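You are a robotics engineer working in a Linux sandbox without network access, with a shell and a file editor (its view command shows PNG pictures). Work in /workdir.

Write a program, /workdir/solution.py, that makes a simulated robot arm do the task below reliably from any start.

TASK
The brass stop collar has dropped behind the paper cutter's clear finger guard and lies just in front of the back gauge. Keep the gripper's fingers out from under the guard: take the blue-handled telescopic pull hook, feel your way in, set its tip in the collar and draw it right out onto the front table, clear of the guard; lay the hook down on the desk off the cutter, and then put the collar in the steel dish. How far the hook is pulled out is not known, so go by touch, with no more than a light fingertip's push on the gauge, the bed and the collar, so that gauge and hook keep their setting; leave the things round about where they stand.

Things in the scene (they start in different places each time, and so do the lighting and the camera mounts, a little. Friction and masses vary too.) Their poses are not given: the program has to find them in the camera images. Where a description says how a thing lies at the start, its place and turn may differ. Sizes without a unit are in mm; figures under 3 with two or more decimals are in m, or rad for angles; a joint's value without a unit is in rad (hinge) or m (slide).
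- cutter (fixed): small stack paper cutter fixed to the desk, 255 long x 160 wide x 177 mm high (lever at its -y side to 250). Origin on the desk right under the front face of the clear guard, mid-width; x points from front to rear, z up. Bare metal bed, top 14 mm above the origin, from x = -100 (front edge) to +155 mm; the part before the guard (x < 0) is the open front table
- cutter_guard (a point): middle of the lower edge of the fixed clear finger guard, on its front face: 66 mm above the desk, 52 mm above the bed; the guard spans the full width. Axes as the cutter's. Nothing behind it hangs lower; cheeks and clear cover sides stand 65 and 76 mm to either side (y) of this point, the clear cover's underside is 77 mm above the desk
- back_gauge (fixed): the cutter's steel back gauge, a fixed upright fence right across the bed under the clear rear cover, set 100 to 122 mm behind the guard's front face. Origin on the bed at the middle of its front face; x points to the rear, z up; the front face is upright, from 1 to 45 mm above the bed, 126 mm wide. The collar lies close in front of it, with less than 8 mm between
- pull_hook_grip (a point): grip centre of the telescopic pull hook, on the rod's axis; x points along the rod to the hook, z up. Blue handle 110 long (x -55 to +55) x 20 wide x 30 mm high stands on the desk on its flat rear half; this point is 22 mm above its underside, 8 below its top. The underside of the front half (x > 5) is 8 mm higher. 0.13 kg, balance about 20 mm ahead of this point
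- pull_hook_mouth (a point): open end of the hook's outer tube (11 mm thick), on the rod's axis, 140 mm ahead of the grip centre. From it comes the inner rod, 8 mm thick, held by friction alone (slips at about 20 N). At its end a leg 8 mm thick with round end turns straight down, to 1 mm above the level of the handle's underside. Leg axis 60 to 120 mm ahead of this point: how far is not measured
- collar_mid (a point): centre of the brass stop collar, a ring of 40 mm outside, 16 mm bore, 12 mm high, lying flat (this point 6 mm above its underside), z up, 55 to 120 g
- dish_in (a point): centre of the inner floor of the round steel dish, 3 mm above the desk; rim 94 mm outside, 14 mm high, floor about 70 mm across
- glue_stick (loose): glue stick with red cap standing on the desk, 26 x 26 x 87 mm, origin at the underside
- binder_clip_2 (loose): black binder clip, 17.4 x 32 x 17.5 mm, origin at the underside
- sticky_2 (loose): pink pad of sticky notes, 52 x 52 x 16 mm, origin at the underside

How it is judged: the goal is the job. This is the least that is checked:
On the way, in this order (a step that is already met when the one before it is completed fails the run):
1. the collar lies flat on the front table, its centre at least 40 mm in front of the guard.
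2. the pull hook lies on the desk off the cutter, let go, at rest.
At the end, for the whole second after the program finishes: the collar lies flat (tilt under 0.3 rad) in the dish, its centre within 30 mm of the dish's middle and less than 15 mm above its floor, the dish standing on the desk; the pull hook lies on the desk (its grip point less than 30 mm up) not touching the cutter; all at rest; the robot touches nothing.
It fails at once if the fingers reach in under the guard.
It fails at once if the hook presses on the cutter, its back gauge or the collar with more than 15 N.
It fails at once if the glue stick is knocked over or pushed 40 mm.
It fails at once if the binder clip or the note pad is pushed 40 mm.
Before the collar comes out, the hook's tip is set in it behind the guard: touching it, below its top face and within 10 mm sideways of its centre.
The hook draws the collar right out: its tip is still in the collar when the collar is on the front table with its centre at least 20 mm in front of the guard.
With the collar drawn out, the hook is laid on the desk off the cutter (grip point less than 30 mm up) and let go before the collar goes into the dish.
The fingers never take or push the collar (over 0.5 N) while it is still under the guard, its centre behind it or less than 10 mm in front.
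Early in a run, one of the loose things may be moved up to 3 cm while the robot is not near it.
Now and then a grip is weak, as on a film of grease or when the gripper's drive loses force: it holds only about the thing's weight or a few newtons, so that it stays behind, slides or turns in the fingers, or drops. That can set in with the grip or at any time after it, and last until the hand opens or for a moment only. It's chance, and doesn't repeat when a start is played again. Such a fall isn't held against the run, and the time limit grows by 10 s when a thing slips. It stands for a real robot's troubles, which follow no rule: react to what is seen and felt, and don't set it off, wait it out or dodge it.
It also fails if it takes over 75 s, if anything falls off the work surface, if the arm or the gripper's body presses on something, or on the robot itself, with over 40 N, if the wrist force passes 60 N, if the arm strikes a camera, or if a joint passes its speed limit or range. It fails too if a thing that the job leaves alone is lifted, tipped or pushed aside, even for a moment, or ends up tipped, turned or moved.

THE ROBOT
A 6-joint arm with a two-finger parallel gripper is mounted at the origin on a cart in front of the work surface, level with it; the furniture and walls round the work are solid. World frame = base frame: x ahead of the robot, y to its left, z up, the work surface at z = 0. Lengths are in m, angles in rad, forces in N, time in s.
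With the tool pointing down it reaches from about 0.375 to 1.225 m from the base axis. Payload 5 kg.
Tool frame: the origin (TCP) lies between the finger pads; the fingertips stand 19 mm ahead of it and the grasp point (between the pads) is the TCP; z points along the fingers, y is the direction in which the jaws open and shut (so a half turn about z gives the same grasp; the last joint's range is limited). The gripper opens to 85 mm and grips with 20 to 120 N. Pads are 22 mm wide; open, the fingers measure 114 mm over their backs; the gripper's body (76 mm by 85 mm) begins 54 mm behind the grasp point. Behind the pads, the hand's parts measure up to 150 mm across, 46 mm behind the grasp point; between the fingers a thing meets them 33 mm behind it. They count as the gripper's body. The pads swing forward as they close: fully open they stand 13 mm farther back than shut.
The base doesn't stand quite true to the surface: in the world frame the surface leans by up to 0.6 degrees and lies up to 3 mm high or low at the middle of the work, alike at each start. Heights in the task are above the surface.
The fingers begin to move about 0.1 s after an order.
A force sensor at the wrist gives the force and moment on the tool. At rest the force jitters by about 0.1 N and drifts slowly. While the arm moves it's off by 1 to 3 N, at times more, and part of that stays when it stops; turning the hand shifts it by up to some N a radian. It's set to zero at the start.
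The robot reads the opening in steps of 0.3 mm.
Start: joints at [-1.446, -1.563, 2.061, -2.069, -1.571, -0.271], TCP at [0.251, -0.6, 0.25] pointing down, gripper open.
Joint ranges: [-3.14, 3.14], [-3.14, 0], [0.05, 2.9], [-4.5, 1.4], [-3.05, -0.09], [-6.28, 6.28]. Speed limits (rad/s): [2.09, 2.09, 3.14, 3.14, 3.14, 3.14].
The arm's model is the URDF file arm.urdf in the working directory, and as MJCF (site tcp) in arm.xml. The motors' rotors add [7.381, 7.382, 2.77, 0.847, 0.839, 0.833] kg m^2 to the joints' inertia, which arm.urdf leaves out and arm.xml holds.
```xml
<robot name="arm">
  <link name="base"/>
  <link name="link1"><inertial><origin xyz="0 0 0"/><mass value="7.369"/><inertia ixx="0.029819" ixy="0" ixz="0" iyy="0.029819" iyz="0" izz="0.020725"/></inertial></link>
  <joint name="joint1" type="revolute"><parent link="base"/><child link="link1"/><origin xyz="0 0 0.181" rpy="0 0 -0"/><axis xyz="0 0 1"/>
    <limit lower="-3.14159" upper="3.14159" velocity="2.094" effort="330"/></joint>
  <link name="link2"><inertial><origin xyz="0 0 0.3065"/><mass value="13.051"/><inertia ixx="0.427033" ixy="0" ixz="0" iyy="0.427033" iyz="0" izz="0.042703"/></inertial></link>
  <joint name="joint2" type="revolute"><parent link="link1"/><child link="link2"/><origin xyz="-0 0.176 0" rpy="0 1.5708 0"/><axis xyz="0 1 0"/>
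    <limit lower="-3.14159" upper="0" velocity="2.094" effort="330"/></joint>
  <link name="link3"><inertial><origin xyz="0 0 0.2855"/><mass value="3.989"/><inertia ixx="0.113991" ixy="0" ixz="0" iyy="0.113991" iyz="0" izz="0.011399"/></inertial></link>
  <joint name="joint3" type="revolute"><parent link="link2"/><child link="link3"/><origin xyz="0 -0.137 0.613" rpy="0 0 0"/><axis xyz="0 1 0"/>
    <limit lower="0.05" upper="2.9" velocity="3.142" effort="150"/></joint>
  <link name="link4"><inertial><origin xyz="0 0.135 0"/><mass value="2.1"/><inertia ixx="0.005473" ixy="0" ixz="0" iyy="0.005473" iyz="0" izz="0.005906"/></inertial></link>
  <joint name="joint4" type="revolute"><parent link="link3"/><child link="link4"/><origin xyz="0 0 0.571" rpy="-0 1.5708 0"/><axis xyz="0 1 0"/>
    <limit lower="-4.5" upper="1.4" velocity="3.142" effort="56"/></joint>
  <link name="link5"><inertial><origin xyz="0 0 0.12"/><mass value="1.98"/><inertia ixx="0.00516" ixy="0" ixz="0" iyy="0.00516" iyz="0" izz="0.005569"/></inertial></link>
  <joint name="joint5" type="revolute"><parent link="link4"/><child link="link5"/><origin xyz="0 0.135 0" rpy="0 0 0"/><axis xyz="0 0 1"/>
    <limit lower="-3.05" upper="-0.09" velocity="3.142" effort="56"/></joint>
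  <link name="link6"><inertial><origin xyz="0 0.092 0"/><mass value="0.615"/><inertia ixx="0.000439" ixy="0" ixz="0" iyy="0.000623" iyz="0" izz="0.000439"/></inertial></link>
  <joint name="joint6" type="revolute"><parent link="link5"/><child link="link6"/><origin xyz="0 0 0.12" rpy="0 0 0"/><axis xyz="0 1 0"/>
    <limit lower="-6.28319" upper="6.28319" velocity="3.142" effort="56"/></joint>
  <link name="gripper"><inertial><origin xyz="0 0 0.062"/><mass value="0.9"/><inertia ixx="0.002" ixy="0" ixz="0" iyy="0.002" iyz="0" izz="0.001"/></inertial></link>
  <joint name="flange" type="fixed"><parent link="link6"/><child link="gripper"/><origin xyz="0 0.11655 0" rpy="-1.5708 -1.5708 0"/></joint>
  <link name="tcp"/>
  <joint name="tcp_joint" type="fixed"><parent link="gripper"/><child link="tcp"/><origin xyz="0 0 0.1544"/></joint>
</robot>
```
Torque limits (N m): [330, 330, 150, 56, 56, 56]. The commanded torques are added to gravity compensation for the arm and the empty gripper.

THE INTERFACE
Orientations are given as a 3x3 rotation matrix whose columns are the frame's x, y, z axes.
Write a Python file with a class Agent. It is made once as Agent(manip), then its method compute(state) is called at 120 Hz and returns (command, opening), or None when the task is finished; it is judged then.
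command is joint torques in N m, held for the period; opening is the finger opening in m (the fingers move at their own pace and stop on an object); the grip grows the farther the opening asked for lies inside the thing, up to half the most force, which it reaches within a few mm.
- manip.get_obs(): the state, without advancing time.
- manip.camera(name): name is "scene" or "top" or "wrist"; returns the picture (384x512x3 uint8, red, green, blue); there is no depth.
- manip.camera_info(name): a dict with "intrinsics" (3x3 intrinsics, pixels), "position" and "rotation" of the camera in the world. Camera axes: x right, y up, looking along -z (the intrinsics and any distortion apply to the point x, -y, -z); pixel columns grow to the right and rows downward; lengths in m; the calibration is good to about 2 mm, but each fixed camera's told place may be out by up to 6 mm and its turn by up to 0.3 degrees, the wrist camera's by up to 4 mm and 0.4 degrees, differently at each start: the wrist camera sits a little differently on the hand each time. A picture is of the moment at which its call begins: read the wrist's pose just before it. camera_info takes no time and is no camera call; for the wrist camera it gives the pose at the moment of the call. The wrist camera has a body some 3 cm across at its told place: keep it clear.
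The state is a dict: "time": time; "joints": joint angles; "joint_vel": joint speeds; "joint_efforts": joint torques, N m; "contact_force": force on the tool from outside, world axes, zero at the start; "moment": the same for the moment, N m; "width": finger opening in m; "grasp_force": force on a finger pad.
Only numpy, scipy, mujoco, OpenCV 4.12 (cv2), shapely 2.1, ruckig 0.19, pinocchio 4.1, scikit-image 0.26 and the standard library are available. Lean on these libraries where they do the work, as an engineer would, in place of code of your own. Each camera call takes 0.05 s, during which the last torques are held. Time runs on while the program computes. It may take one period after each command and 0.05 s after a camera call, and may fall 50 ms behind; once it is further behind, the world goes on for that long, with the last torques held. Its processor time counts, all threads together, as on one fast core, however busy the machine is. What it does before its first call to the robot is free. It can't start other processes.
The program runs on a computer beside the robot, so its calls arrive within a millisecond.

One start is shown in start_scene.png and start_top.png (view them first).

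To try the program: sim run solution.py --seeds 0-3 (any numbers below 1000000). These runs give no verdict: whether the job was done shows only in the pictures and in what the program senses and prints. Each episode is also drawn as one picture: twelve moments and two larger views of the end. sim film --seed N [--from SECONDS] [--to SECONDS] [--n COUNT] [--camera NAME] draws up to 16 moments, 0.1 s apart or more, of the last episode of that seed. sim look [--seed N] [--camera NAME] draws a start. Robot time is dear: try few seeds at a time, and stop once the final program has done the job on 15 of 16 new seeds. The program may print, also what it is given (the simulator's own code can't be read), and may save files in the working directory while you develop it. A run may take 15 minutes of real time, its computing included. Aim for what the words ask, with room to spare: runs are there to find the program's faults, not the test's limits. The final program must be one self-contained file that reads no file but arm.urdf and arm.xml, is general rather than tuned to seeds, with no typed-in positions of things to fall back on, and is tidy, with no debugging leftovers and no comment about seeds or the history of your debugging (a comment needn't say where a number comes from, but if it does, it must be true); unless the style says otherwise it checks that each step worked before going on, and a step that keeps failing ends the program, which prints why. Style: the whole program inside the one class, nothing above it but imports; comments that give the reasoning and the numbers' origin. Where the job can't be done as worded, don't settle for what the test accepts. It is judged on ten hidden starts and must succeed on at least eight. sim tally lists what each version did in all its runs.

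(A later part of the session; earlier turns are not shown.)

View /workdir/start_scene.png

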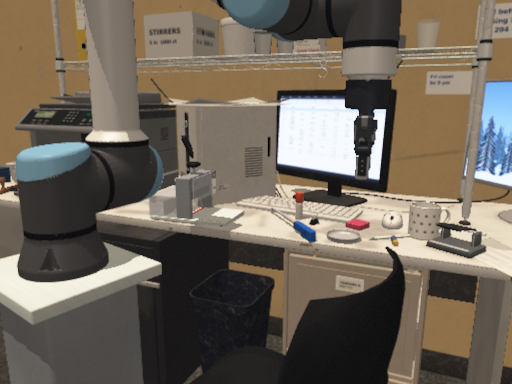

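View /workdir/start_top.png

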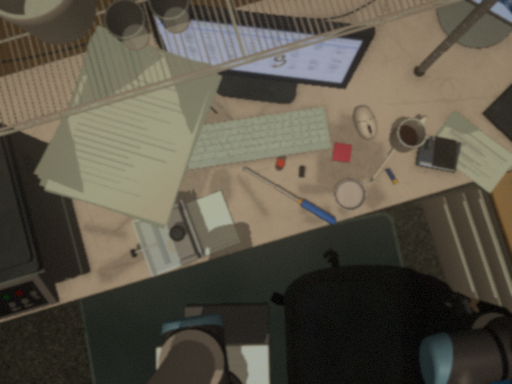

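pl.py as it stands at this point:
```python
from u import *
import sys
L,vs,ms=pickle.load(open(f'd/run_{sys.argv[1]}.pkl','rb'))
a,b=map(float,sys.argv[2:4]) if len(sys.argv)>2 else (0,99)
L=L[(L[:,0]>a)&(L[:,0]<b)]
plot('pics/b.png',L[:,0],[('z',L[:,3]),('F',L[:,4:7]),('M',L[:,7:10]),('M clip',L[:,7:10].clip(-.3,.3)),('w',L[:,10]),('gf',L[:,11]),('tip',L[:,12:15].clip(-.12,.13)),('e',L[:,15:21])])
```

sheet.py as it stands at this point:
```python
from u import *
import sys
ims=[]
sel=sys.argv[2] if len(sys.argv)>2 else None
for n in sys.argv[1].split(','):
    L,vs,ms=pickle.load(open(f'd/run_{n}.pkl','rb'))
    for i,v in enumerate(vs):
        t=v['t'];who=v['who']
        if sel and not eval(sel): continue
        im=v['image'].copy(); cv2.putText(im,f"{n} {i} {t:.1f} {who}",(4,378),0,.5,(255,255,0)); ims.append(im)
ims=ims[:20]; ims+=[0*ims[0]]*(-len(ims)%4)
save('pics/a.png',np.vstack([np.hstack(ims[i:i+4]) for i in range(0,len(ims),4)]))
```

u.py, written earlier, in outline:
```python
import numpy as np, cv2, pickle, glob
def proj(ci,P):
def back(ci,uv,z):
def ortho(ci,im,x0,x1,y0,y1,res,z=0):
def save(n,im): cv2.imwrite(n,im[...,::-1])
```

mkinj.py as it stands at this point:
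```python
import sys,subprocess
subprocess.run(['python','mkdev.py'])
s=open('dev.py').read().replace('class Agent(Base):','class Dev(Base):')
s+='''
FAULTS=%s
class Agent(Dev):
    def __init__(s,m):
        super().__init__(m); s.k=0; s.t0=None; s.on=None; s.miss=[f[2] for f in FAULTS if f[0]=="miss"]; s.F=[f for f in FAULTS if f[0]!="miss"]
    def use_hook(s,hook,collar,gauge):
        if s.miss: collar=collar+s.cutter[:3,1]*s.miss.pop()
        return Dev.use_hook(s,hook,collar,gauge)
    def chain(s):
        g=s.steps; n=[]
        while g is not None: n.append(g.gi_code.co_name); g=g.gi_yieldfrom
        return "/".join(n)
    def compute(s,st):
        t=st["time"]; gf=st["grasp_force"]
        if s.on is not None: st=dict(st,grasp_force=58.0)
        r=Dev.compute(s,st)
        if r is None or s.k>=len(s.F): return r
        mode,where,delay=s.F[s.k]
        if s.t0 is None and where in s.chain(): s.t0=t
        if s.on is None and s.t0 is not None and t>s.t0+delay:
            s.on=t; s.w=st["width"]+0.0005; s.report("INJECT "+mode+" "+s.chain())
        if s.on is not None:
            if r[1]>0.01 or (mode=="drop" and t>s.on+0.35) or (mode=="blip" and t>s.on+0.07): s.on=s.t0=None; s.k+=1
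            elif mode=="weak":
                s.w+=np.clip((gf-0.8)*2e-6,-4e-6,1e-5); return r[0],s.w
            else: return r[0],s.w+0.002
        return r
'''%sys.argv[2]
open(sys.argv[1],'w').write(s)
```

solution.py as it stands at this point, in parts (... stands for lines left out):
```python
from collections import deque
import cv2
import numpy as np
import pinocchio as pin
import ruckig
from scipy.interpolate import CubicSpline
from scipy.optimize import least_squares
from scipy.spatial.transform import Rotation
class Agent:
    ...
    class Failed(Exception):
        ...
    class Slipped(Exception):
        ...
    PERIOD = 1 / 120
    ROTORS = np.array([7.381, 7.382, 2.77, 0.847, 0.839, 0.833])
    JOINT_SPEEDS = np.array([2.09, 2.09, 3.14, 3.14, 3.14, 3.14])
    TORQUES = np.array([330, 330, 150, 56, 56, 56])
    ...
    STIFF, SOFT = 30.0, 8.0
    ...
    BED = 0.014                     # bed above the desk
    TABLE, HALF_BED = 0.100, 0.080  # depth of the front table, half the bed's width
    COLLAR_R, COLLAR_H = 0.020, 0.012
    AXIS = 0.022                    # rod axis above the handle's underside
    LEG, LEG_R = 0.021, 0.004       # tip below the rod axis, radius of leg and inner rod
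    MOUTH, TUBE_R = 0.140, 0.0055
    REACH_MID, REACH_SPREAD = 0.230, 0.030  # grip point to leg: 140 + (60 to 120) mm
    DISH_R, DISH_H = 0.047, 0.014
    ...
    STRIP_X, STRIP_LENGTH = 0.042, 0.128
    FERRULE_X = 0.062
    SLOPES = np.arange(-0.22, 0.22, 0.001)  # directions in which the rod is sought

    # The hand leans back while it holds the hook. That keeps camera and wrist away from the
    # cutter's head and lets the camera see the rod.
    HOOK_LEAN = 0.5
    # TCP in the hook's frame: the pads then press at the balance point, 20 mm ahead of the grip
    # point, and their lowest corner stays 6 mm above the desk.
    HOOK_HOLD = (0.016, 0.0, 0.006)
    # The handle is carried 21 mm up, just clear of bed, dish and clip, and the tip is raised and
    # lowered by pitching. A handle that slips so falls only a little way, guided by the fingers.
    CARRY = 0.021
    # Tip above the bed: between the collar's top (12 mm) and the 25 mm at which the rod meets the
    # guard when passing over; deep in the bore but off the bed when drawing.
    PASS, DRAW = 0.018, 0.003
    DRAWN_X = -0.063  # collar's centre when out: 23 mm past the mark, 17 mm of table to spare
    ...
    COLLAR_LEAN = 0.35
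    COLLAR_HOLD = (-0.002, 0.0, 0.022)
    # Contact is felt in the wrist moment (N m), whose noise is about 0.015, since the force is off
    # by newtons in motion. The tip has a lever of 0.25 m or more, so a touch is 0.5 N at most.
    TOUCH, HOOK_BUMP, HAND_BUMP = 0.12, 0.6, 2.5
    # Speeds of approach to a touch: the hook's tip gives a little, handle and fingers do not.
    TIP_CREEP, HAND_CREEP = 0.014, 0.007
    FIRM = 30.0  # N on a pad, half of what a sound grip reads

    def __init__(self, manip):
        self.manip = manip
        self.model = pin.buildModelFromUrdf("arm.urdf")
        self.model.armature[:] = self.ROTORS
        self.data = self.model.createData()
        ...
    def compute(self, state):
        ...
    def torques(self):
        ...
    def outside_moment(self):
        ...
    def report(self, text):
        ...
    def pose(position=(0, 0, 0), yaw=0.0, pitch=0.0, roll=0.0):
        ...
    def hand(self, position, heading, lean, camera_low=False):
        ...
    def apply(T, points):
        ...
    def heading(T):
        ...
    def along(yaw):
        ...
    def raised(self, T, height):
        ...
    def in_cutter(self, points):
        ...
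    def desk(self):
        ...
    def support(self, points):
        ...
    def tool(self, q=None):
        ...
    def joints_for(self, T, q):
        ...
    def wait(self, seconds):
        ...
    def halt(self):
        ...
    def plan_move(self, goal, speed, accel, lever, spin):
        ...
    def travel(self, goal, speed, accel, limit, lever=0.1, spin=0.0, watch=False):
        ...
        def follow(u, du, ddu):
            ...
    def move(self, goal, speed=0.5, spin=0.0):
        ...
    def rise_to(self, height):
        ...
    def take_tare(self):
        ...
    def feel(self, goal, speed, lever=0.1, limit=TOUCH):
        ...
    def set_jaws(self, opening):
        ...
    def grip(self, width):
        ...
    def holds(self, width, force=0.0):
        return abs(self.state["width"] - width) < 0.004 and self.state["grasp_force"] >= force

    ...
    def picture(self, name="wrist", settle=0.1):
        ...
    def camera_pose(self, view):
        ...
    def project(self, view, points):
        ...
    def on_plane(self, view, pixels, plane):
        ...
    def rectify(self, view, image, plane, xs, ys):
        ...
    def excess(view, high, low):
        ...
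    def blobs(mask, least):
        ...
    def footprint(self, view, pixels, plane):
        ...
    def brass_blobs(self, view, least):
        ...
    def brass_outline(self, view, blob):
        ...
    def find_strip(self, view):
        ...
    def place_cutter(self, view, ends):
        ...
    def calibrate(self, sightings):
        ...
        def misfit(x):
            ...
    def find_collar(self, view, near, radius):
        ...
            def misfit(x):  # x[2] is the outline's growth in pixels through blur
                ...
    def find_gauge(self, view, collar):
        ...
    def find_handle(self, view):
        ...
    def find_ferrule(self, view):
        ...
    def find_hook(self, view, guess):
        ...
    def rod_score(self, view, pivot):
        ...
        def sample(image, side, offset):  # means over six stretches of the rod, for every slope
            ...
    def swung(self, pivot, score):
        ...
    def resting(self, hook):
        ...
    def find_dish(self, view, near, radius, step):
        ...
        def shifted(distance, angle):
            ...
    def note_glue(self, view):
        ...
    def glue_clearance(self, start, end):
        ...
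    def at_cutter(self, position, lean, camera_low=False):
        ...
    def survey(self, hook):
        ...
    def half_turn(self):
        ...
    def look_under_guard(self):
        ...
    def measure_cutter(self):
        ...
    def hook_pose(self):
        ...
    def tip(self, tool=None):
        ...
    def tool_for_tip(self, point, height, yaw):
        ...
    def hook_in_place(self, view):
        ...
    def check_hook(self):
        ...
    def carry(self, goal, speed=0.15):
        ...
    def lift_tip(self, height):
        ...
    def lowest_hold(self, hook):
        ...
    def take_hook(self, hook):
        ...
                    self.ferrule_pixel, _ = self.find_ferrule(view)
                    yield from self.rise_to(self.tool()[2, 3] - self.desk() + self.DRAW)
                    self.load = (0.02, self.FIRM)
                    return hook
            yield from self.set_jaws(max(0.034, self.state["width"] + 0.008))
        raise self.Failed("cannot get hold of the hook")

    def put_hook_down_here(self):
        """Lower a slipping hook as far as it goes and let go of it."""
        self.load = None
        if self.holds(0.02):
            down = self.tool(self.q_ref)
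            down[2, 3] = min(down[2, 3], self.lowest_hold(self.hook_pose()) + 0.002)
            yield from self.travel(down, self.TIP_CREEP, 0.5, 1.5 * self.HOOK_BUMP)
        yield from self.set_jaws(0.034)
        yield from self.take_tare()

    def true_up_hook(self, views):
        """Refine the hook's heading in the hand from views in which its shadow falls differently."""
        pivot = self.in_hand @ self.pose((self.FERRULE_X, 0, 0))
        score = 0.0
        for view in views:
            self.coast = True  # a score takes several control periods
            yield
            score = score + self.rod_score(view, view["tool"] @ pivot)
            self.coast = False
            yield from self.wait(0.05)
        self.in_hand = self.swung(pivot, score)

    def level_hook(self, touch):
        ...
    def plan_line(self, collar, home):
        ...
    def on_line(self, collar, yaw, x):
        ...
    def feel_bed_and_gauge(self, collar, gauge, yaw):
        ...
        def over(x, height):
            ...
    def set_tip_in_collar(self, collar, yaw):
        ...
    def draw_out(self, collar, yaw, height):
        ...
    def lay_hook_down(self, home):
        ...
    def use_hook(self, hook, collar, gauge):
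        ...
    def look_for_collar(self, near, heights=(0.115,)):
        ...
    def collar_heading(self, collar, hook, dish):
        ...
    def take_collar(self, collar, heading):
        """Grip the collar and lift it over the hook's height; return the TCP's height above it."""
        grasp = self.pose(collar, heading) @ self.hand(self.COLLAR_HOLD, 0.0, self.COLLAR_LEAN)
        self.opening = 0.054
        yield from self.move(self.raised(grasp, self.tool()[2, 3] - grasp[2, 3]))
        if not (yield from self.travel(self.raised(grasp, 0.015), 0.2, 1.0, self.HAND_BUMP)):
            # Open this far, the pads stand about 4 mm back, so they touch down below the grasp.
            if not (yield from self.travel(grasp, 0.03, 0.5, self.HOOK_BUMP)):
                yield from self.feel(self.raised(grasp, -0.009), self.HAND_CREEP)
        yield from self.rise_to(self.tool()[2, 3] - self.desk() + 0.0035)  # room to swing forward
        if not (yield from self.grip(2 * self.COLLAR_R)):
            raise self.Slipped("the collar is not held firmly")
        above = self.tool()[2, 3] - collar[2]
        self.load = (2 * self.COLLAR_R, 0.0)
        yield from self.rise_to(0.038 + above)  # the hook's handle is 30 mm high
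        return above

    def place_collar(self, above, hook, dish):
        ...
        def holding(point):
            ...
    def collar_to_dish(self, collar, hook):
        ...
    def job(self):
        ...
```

```bash
cd /workdir; sleep 150; cat o[1-4].txt
```

```text
seed 21: ran (49.34 s)
  peaks (forces smoothed over 0.04 s; joint_speed as a share of its limit): {'wrist_N': 11.2, 'joint_speed': 0.7}
  printed:
      5.5 s  collar [0.0955 0.0097 0.014 ] gap 0.0020 side -0.053 z 0.0026
     10.6 s  INJECT drop job/use_hook/feel_bed_and_gauge/carry/travel
     11.0 s  the grip has failed; taking the hook again
     13.3 s  poor grip: 20 mm, 5 N
     25.5 s  gauge felt: the hook is pulled out 75 mm
     37.0 s  the collar is out, 64 mm before the guard
     37.0 s  error [-0.0013 -0.0004  0.    ]
     42.2 s  INJECT drop job/collar_to_dish/place_collar/move/travel
     48.0 s  done: the collar lies 1 mm from the dish's middle
    log 32807
seed 21 drawn, picture: /workdir/pics/film_29_21.png
1 run
seed 22: ran (54.97 s)
  peaks (forces smoothed over 0.04 s; joint_speed as a share of its limit): {'wrist_N': 10.19, 'joint_speed': 0.7}
  printed:
      5.5 s  collar [0.078  0.0248 0.014 ] gap 0.0065 side -0.041 z 0.0024
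     18.5 s  gauge felt: the hook is pulled out 101 mm
     18.5 s  INJECT drop job/use_hook/set_tip_in_collar/carry/travel
     18.9 s  the grip has failed; taking the hook again
     31.1 s  gauge felt: the hook is pulled out 100 mm
     42.7 s  the collar is out, 62 mm before the guard
     42.7 s  error [ 0.0007 -0.0002  0.    ]
     48.4 s  INJECT drop job/collar_to_dish/place_collar/move/travel
     53.7 s  done: the collar lies 3 mm from the dish's middle
    log 32548
seed 22 drawn, picture: /workdir/pics/film_31_22.png
1 run
seed 23: ran (56.95 s, 0.05 s of it while the program computed)
  peaks (forces smoothed over 0.04 s; joint_speed as a share of its limit): {'wrist_N': 5.45, 'joint_speed': 0.7}
  printed:
      5.5 s  collar [0.0887 0.0259 0.014 ] gap 0.0065 side -0.063 z 0.0026
     14.2 s  the hook has shifted in the fingers; taking the hook again
     28.7 s  gauge felt: the hook is pulled out 90 mm
     31.5 s  INJECT weak job/use_hook/draw_out/carry/travel
     31.9 s  the grip has failed; taking the hook again
     44.7 s  the collar is out, 65 mm before the guard
     44.7 s  error [-0.0025  0.0001  0.    ]
     48.7 s  INJECT weak job/collar_to_dish/take_collar/rise_to/travel
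     55.6 s  done: the collar lies 3 mm from the dish's middle
    log 98593
seed 23 drawn, picture: /workdir/pics/film_32_23.png
1 run
seed 24: ran (56.13 s)
  peaks (forces smoothed over 0.04 s; joint_speed as a share of its limit): {'wrist_N': 10.63, 'joint_speed': 0.7}
  printed:
      5.4 s  collar [0.092  0.0179 0.014 ] gap 0.0035 side -0.064 z 0.0019
     21.5 s  gauge felt: the hook is pulled out 62 mm
     22.8 s  the tip landed on the collar, 11 mm above the bed
     24.1 s  the tip landed on the collar, 12 mm above the bed
     25.5 s  the tip landed on the collar, 11 mm above the bed
     26.8 s  the tip landed on the collar, 12 mm above the bed
     33.6 s  INJECT drop job/use_hook/lay_hook_down/carry/travel
     34.0 s  the grip has failed; taking the hook again
     44.3 s  the collar is out, 63 mm before the guard
     44.3 s  error [ 0.0002 -0.0013  0.    ]
     54.8 s  done: the collar lies 2 mm from the dish's middle
    log 92891
seed 24 drawn, picture: /workdir/pics/film_30_24.png
1 run
```

```bash
cd /workdir; python pl.py 98593 6 38; python sheet.py 98593,32548 '(n=="98593" and 9<t<18) or (n=="32548" and 18<t<26)'
```

View /workdir/pics/b.png

View /workdir/pics/a.png

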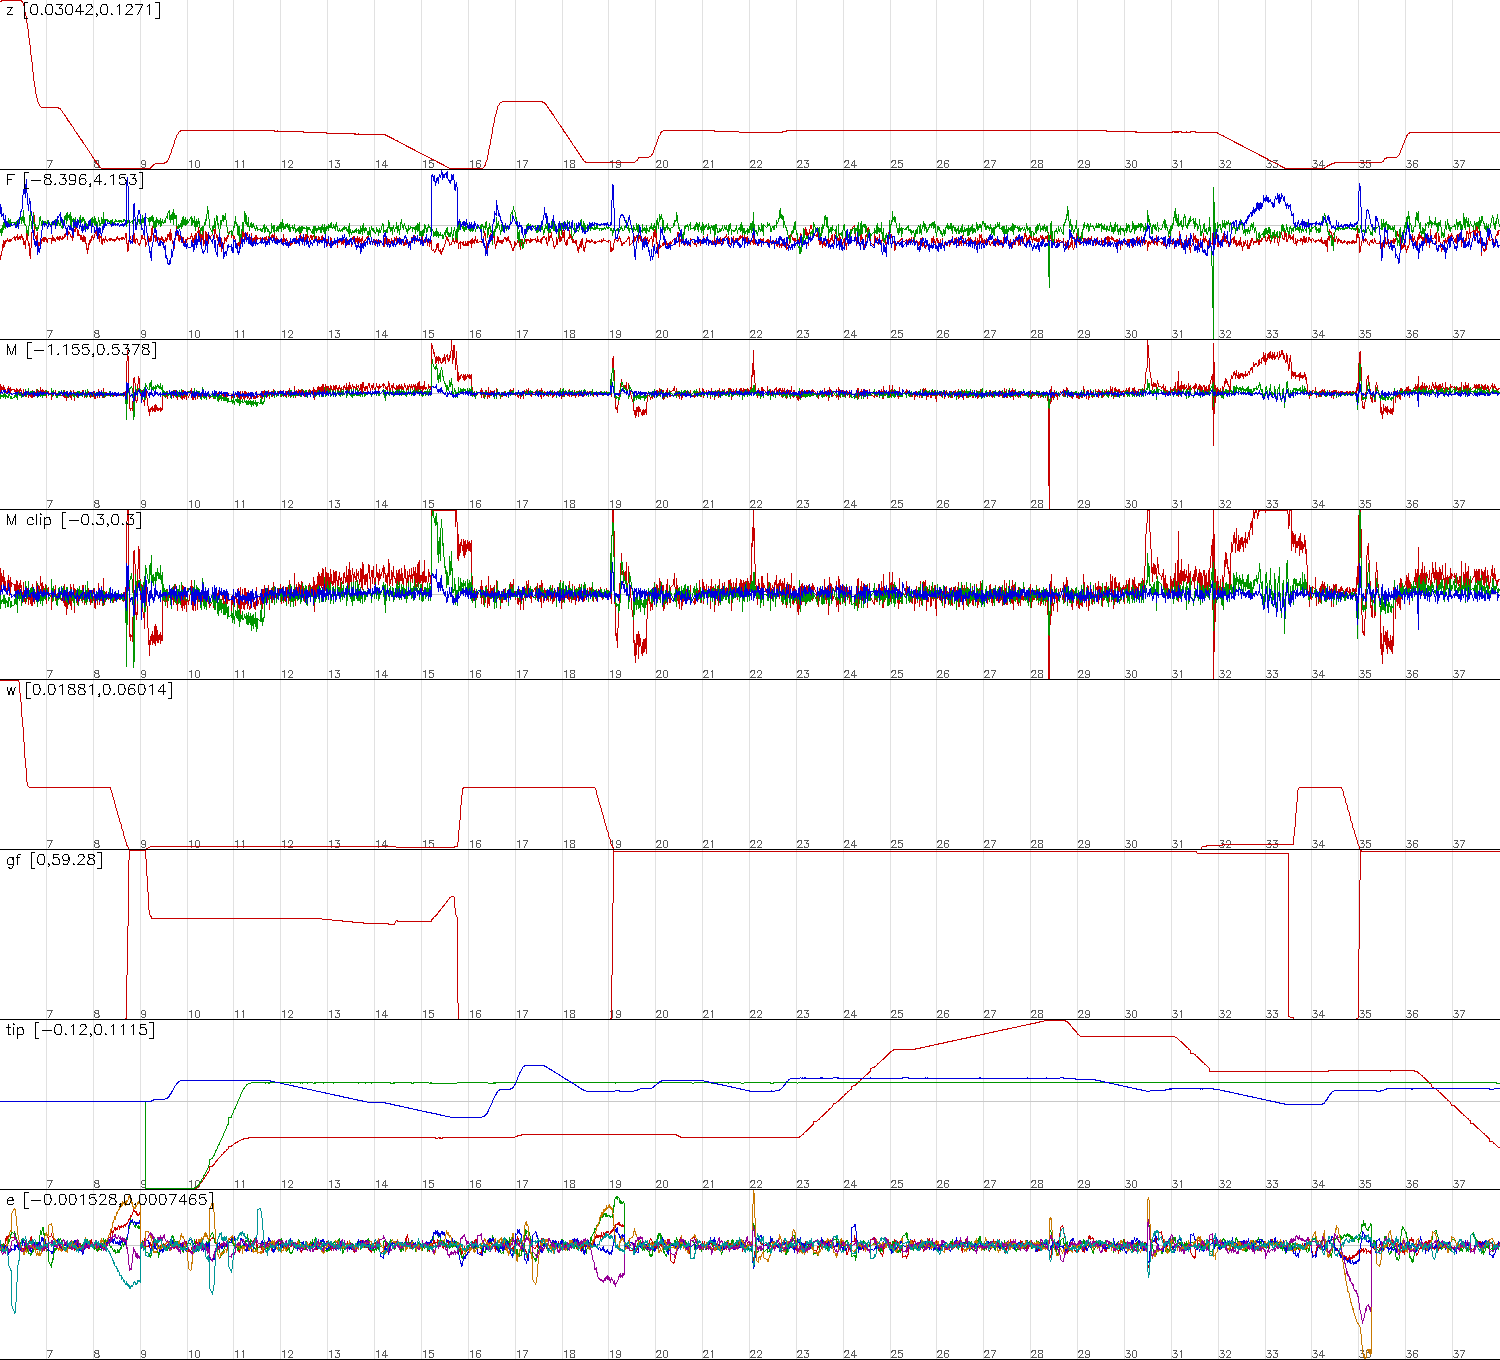

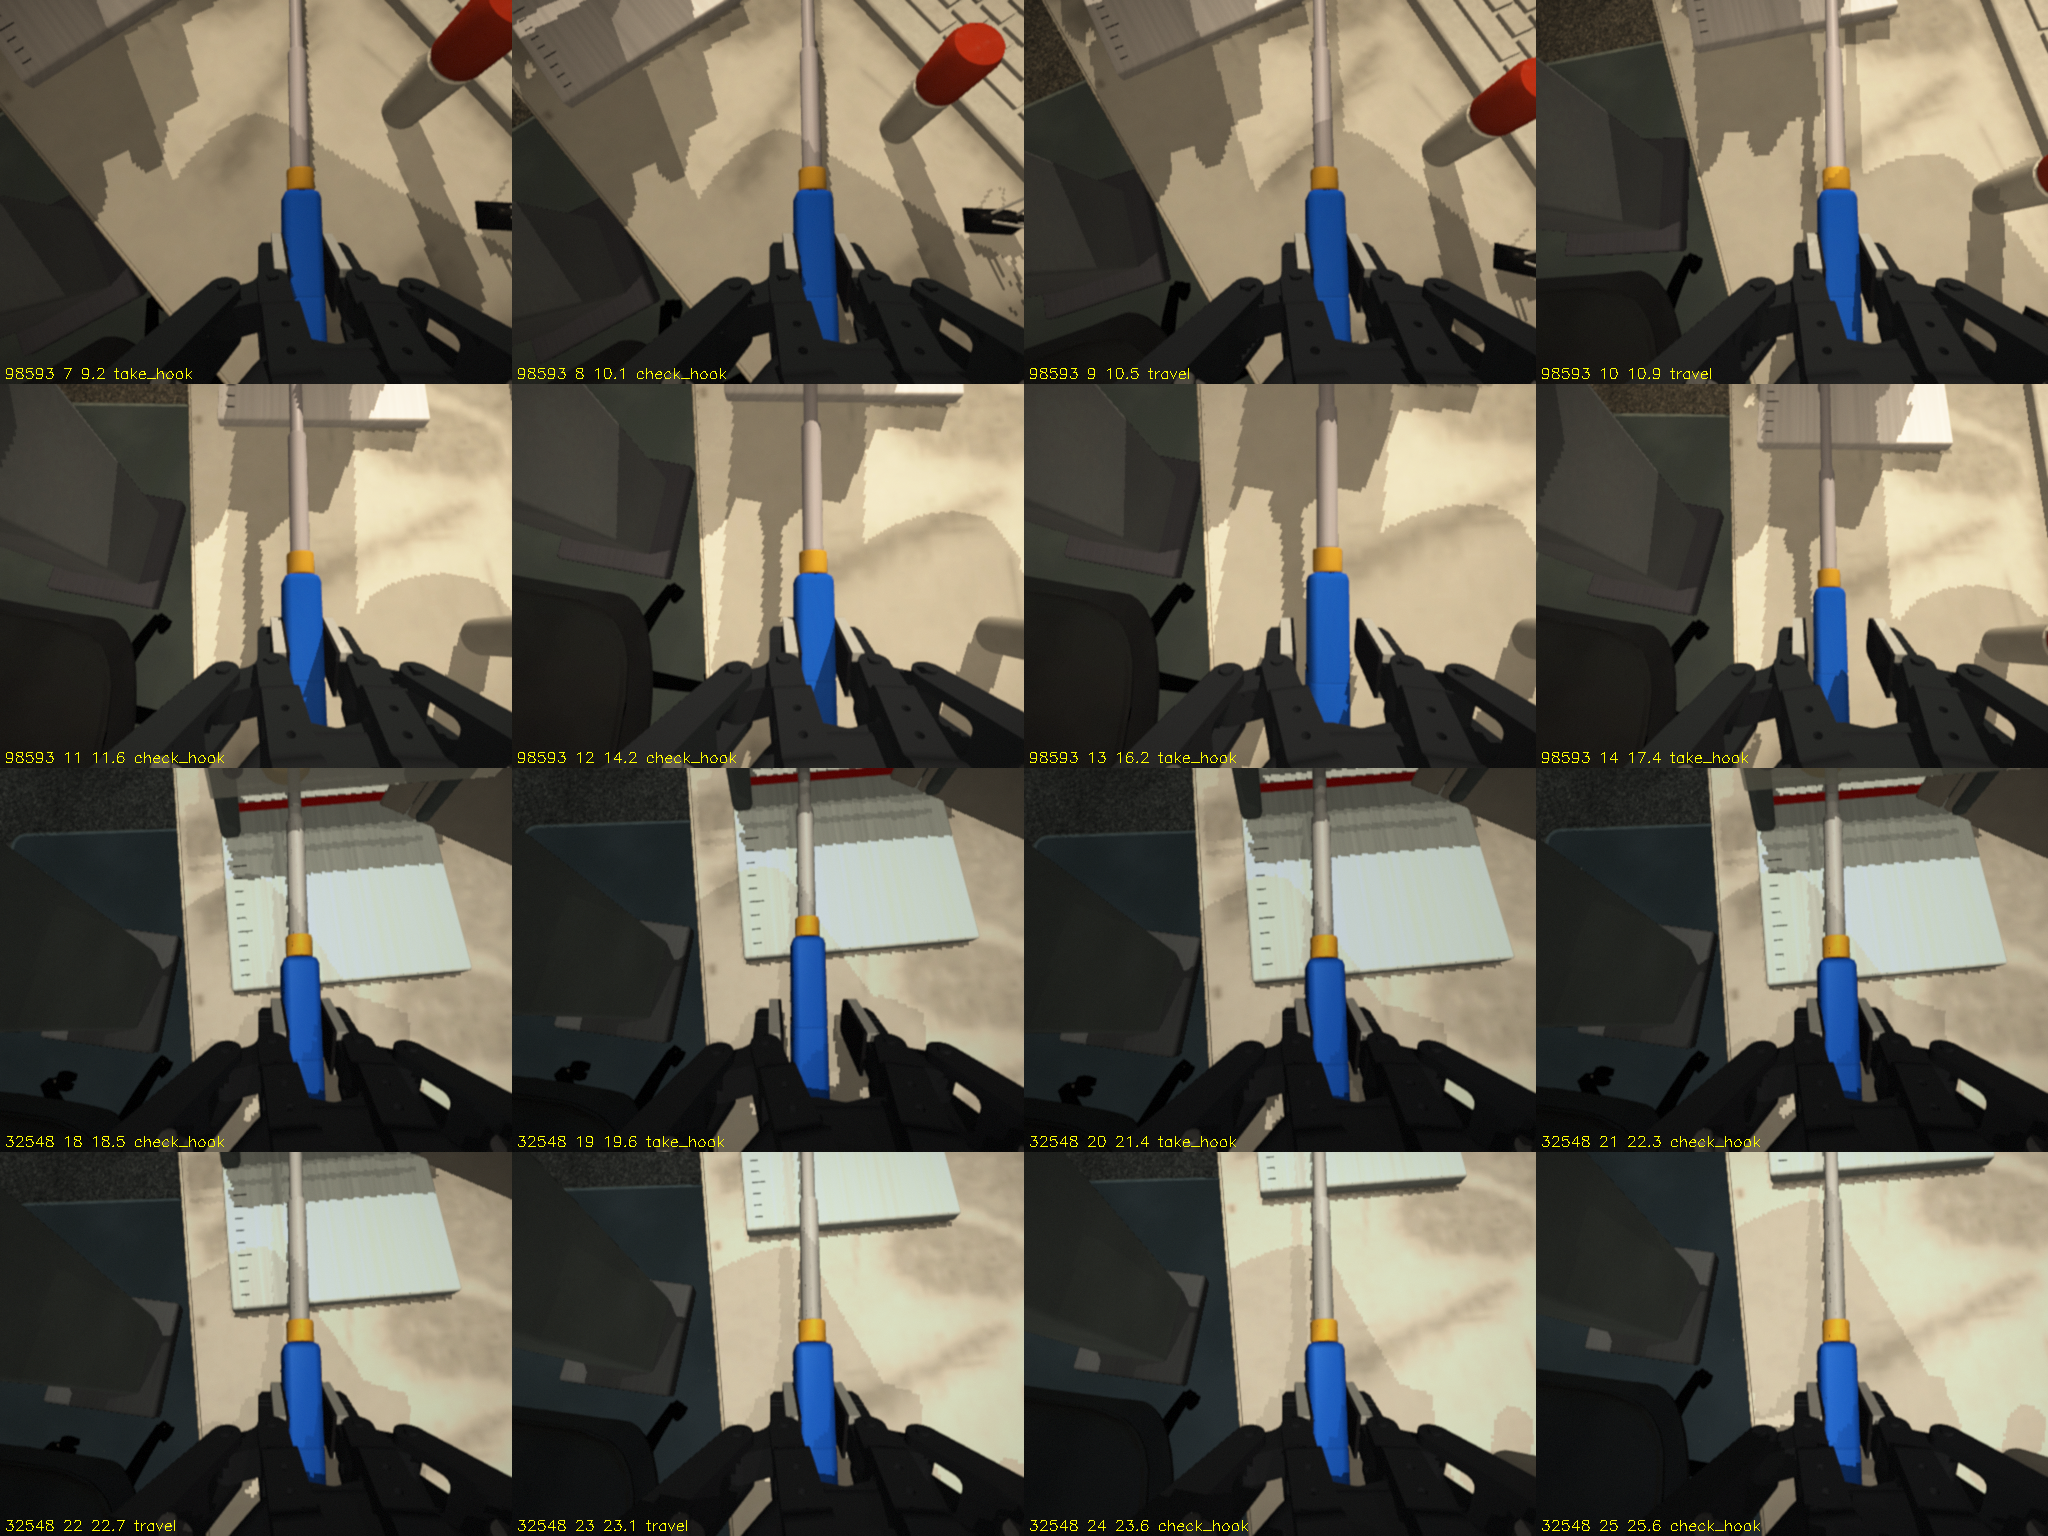

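```bash
cd /workdir; python - <<'E'
from u import *
for f in sorted(glob.glob('d/run_*')):
    L,vs,ms=pickle.load(open(f,'rb')); g=L[:,11]; k=np.convolve(g>20,np.ones(41),'same')>40.5
    print(f,np.percentile(g[k],[0,1,50]).round(1))
s=open('solution.py').read()
def rep(a,b):
    global s
    assert s.count(a)==1,(a,s.count(a)); s=s.replace(a,b)
rep('''    # TCP in the hook's frame: the pads then press at the balance point, 20 mm ahead of the grip
    # point, and their lowest corner stays 6 mm above the desk.
    HOOK_HOLD = (0.016, 0.0, 0.006)''','''    # TCP in the hook's frame. The pads press a few mm behind the balance point (20 mm), so a
    # weak grip lets the tip sink into the bore rather than rise out of it, and their lowest
    # corner stays 6 mm above the desk.
    HOOK_HOLD = (0.012, 0.0, 0.006)''')
rep("FIRM = 30.0  # N on a pad, half of what a sound grip reads","FIRM = 45.0  # N on a pad; a sound grip reads 55 to 60")
rep('''        above = self.tool()[2, 3] - collar[2]
        self.load = (2 * self.COLLAR_R, 0.0)
        yield from self.rise_to(0.038 + above)  # the hook's handle is 30 mm high
''','''        gripped = self.tool()
        above = gripped[2, 3] - collar[2]
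        self.load = (2 * self.COLLAR_R, 0.0)
        yield from self.rise_to(0.038 + above)  # the hook's handle is 30 mm high
        if not self.holds(2 * self.COLLAR_R, self.FIRM):  # better set back here than lost on the way
            yield from self.travel(gripped, 0.03, 0.5, self.HOOK_BUMP)
            raise self.Slipped("the grip on the collar has gone weak")
''')
open('solution.py','w').write(s)
E
sed -i 's/t>s.on+0.35/t>s.on+0.9/; s/t>s.on+0.07/t>s.on+0.42/' mkinj.py
python mkinj.py i1.py '[("drop","feel_bed_and_gauge/carry",0.4),("drop","place_collar",0.5)]'
python mkinj.py i2.py '[("drop","set_tip_in_collar",0.0),("drop","place_collar",0.9)]'
python mkinj.py i3.py '[("drop","draw_out",0.8),("drop","place_collar",0.1)]'
python mkinj.py i4.py '[("miss","",-0.03)]'
for i in 1 2 3 4; do sim run i$i.py --seeds $((24+i)) > o$i.txt 2>&1 & done; wait; cat o[1-4].txt
```

```text
d/run_11937.pkl [59. 59. 59.]
d/run_19192.pkl [58.8 58.9 58.9]
d/run_32548.pkl [58.  58.  58.6]
d/run_32807.pkl [58.  58.  58.7]
d/run_65531.pkl [58.9 59.  59. ]
d/run_76108.pkl [58.9 58.9 58.9]
d/run_76189.pkl [58.9 59.  59. ]
d/run_87628.pkl [58.9 58.9 59. ]
d/run_91440.pkl [58.8 58.8 58.9]
d/run_91822.pkl [59. 59. 59.]
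d/run_92891.pkl [58.  59.  59.1]
d/run_98593.pkl [33.1 33.4 58.6]
seed 25: ran (47.08 s)
  peaks (forces smoothed over 0.04 s; joint_speed as a share of its limit): {'wrist_N': 5.37, 'joint_speed': 0.7}
  printed:
      5.4 s  collar [ 0.0761 -0.0154  0.014 ] gap 0.0065 side -0.064 z 0.0029
     10.4 s  INJECT drop job/use_hook/feel_bed_and_gauge/carry/travel
     10.9 s  the grip has failed; taking the hook again
     23.7 s  gauge felt: the hook is pulled out 96 mm
     35.1 s  the collar is out, 63 mm before the guard
     35.1 s  error [ 0.0001 -0.0002  0.    ]
     40.1 s  INJECT drop job/collar_to_dish/place_collar/move/travel
     45.8 s  done: the collar lies 1 mm from the dish's middle
    log 79780
seed 25 drawn, picture: /workdir/pics/film_36_25.png
1 run
seed 26: ran (56.63 s)
  peaks (forces smoothed over 0.04 s; joint_speed as a share of its limit): {'wrist_N': 9.54, 'joint_speed': 0.7}
  printed:
      5.5 s  collar [ 0.097  -0.0177  0.014 ] gap 0.0030 side -0.064 z 0.0025
     19.2 s  gauge felt: the hook is pulled out 92 mm
     19.2 s  INJECT drop job/use_hook/set_tip_in_collar/carry/travel
     20.1 s  the grip has failed; taking the hook again
     33.4 s  gauge felt: the hook is pulled out 92 mm
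     44.7 s  the collar is out, 62 mm before the guard
     44.7 s  error [0.0008 0.0027 0.    ]
     50.1 s  INJECT drop job/collar_to_dish/place_collar/move/travel
     55.3 s  done: the collar lies 1 mm from the dish's middle
    log 9146
seed 26 drawn, picture: /workdir/pics/film_34_26.png
1 run
seed 27: ran (48.12 s)
  peaks (forces smoothed over 0.04 s; joint_speed as a share of its limit): {'wrist_N': 13.02, 'joint_speed': 0.7}
  printed:
      5.5 s  collar [ 0.0897 -0.0053  0.014 ] gap 0.0025 side -0.048 z 0.0026
     20.6 s  gauge felt: the hook is pulled out 69 mm
     23.4 s  INJECT drop job/use_hook/draw_out/carry/travel
     23.7 s  the grip has failed; taking the hook again
     35.6 s  the collar is out, 62 mm before the guard
     35.6 s  error [ 0.0015 -0.0019  0.    ]
     40.2 s  INJECT drop job/collar_to_dish/place_collar/move/travel
     46.8 s  done: the collar lies 1 mm from the dish's middle
    log 15414
seed 27 drawn, picture: /workdir/pics/film_33_27.png
1 run
seed 28: ran (75.45 s)
  peaks (forces smoothed over 0.04 s; joint_speed as a share of its limit): {'wrist_N': 5.4, 'joint_speed': 0.7}
  printed:
      5.5 s  collar [0.0989 0.0082 0.014 ] gap 0.0030 side -0.064 z 0.0026
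      9.8 s  the grip has failed; taking the hook again
     24.4 s  gauge felt: the hook is pulled out 66 mm
     35.8 s  the collar has not come right out; looking under the guard again
     40.1 s  collar [0.0989 0.0082 0.014 ] gap 0.0030 side -0.064 z 0.0026
     52.4 s  gauge felt: the hook is pulled out 66 mm
     63.8 s  the collar is out, 62 mm before the guard
     63.8 s  error [0.0008 0.0002 0.    ]
     74.2 s  done: the collar lies 2 mm from the dish's middle
    log 64827
seed 28 drawn, picture: /workdir/pics/film_35_28.png
1 run
```

```bash
cd /workdir; python pl.py 15414 22 47; python - <<'E'
from u import *
L,vs,ms=pickle.load(open('d/run_9146.pkl','rb'))
k=(L[:,0]>50)&(L[:,0]<51.4); print(L[k][::8,[0,10,11]].round(4))
E
```

View /workdir/pics/b.png

```text
[[5.00083e+01 3.68000e-02 6.00356e+01]
 [5.00750e+01 3.68000e-02 5.80000e+01]
 [5.01417e+01 3.68000e-02 5.80000e+01]
 [5.02083e+01 3.93000e-02 5.80000e+01]
 [5.02750e+01 3.93000e-02 5.80000e+01]
 [5.03417e+01 3.93000e-02 5.80000e+01]
 [5.04083e+01 3.93000e-02 5.80000e+01]
 [5.04750e+01 3.93000e-02 5.80000e+01]
 [5.05417e+01 3.93000e-02 5.80000e+01]
 [5.06083e+01 3.93000e-02 5.80000e+01]
 [5.06750e+01 3.93000e-02 5.80000e+01]
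 [5.07417e+01 3.93000e-02 5.80000e+01]
 [5.08083e+01 3.93000e-02 5.80000e+01]
 [5.08750e+01 3.93000e-02 5.80000e+01]
 [5.09417e+01 3.93000e-02 5.80000e+01]
 [5.10083e+01 3.93000e-02 9.01990e+00]
 [5.10750e+01 3.88000e-02 1.57322e+01]
 [5.11417e+01 3.68000e-02 5.99972e+01]
 [5.12083e+01 3.68000e-02 6.00064e+01]
 [5.13250e+01 3.68000e-02 6.00114e+01]
 [5.13917e+01 3.68000e-02 6.00129e+01]]
```

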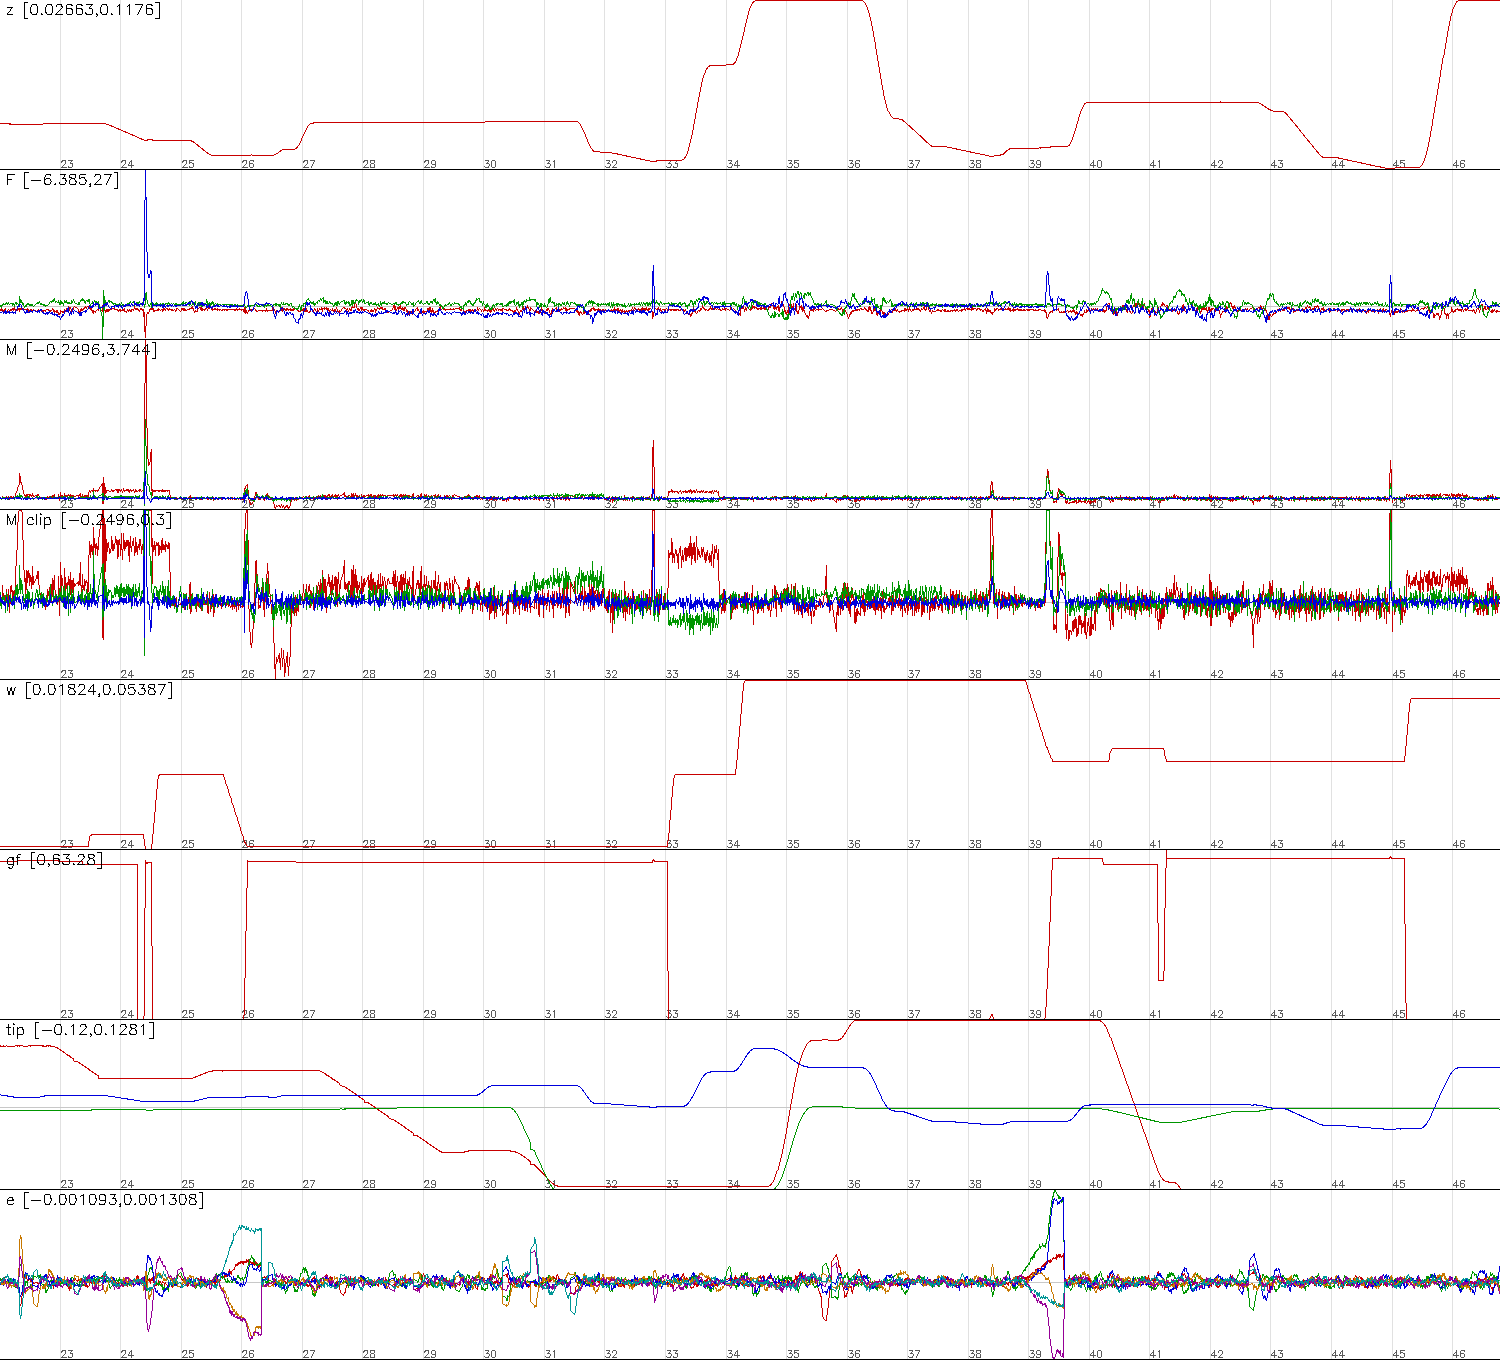

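```bash
cd /workdir; python - <<'E'
s=open('solution.py').read()
def rep(a,b):
    global s
    assert s.count(a)==1,(a,s.count(a)); s=s.replace(a,b)
def between(a,b,new):
    global s
    i=s.index(a); j=s.index(b,i) if b else len(s); s=s[:i]+new+s[j:]
rep('''        return abs(self.state["width"] - width) < 0.004 and''','''        """Under full force the opening reads up to 3 mm less than the thing is wide."""
        return -0.007 < self.state["width"] - width < 0.004 and''')
between("    def put_hook_down_here","    def true_up_hook",'''    def put_hook_down_here(self):
        """Let go of a slipping hook, first lowering it if it still hangs in the fingers."""
        self.load = None
        yield from self.wait(0.1)
        # Its weight makes about 0.17 N m, which is gone once it rests on something.
        if self.holds(0.02) and np.linalg.norm(np.mean(self.moments, axis=0) - self.tare) < self.TOUCH:
            hook = self.resting(self.hook_pose())
            down = hook @ np.linalg.inv(self.in_hand)
            down[2, 3] = max(down[2, 3], self.lowest_hold(hook))
            yield from self.travel(self.raised(down, 0.002), self.TIP_CREEP, 0.5, 2 * self.TOUCH)
        yield from self.set_jaws(0.034)
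        yield from self.take_tare()

''')
open('solution.py','w').write(s)
E
sed -i 's/s.w+0.002$/s.w+(0.004 if s.w>0.03 else 0.002)/' mkinj.py
python mkinj.py i1.py '[("blip","feel_bed_and_gauge/feel",4.5),("drop","place_collar",0.45)]'
python mkinj.py i2.py '[("weak","feel_bed_and_gauge",0.0),("drop","place_collar",0.75)]'
python mkinj.py i3.py '[("blip","draw_out",1.8),("drop","place_collar",0.95)]'
python mkinj.py i4.py '[("drop","place_collar",2.2)]'
for i in 1 2 3 4; do sim run i$i.py --seeds $((28+i)) > o$i.txt 2>&1 & done; wait; cat o[1-4].txt
```

```text
seed 29: ran (57.72 s)
  peaks (forces smoothed over 0.04 s; joint_speed as a share of its limit): {'wrist_N': 5.47, 'joint_speed': 0.7}
  printed:
      5.5 s  collar [ 0.0789 -0.0146  0.014 ] gap 0.0055 side -0.064 z 0.0031
     15.6 s  INJECT blip job/use_hook/feel_bed_and_gauge/feel/travel
     16.1 s  the hook has shifted in the fingers; taking the hook again
     26.7 s  gauge felt: the hook is pulled out 110 mm
     37.8 s  the collar is out, 62 mm before the guard
     37.8 s  error [ 0.0011 -0.002   0.    ]
     42.9 s  INJECT drop job/collar_to_dish/place_collar/move/travel
     44.0 s  the grip has failed; looking for the collar
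     56.4 s  done: the collar lies 3 mm from the dish's middle
    log 7470
seed 29 drawn, picture: /workdir/pics/film_37_29.png
1 run
seed 30: ran (55.46 s)
  peaks (forces smoothed over 0.04 s; joint_speed as a share of its limit): {'wrist_N': 5.43, 'joint_speed': 0.7}
  printed:
      5.4 s  collar [0.0942 0.0048 0.014 ] gap 0.0045 side -0.064 z 0.0027
      9.4 s  INJECT weak job/use_hook/feel_bed_and_gauge/lift_tip/carry/travel
     10.0 s  the grip has failed; taking the hook again
     22.4 s  gauge felt: the hook is pulled out 96 mm
     34.0 s  the collar is out, 62 mm before the guard
     34.0 s  error [ 0.0009 -0.      0.    ]
     39.3 s  INJECT drop job/collar_to_dish/place_collar/move/travel
     40.3 s  the grip has failed; looking for the collar
     54.2 s  done: the collar lies 3 mm from the dish's middle
    log 76085
seed 30 drawn, picture: /workdir/pics/film_39_30.png
1 run
seed 31: ran (52.35 s, 0.07 s of it while the program computed)
  peaks (forces smoothed over 0.04 s; joint_speed as a share of its limit): {'wrist_N': 4.34, 'joint_speed': 0.7}
  printed:
      5.4 s  collar [ 0.0988 -0.0131  0.014 ] gap 0.0060 side -0.064 z 0.0023
     17.9 s  gauge felt: the hook is pulled out 112 mm
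     21.7 s  INJECT blip job/use_hook/draw_out/carry/travel
     21.9 s  the grip has failed; taking the hook again
     33.0 s  the collar is out, 63 mm before the guard
     33.0 s  error [ 0.0003 -0.0005  0.    ]
     38.4 s  INJECT drop job/collar_to_dish/place_collar/move/travel
     39.5 s  the grip has failed; looking for the collar
     51.0 s  done: the collar lies 1 mm from the dish's middle
    log 75482
seed 31 drawn, picture: /workdir/pics/film_40_31.png
1 run
seed 32: ran (41.36 s)
  peaks (forces smoothed over 0.04 s; joint_speed as a share of its limit): {'wrist_N': 10.92, 'joint_speed': 0.7}
  printed:
      5.5 s  collar [ 0.0974 -0.0033  0.014 ] gap 0.0030 side -0.061 z 0.0022
     19.2 s  gauge felt: the hook is pulled out 89 mm
     30.7 s  the collar is out, 67 mm before the guard
     30.7 s  error [-0.0045  0.0006  0.    ]
     37.3 s  INJECT drop job/collar_to_dish/place_collar/move/travel
     40.1 s  done: the collar lies 3 mm from the dish's middle
    log 95524
seed 32 drawn, picture: /workdir/pics/film_38_32.png
1 run
```

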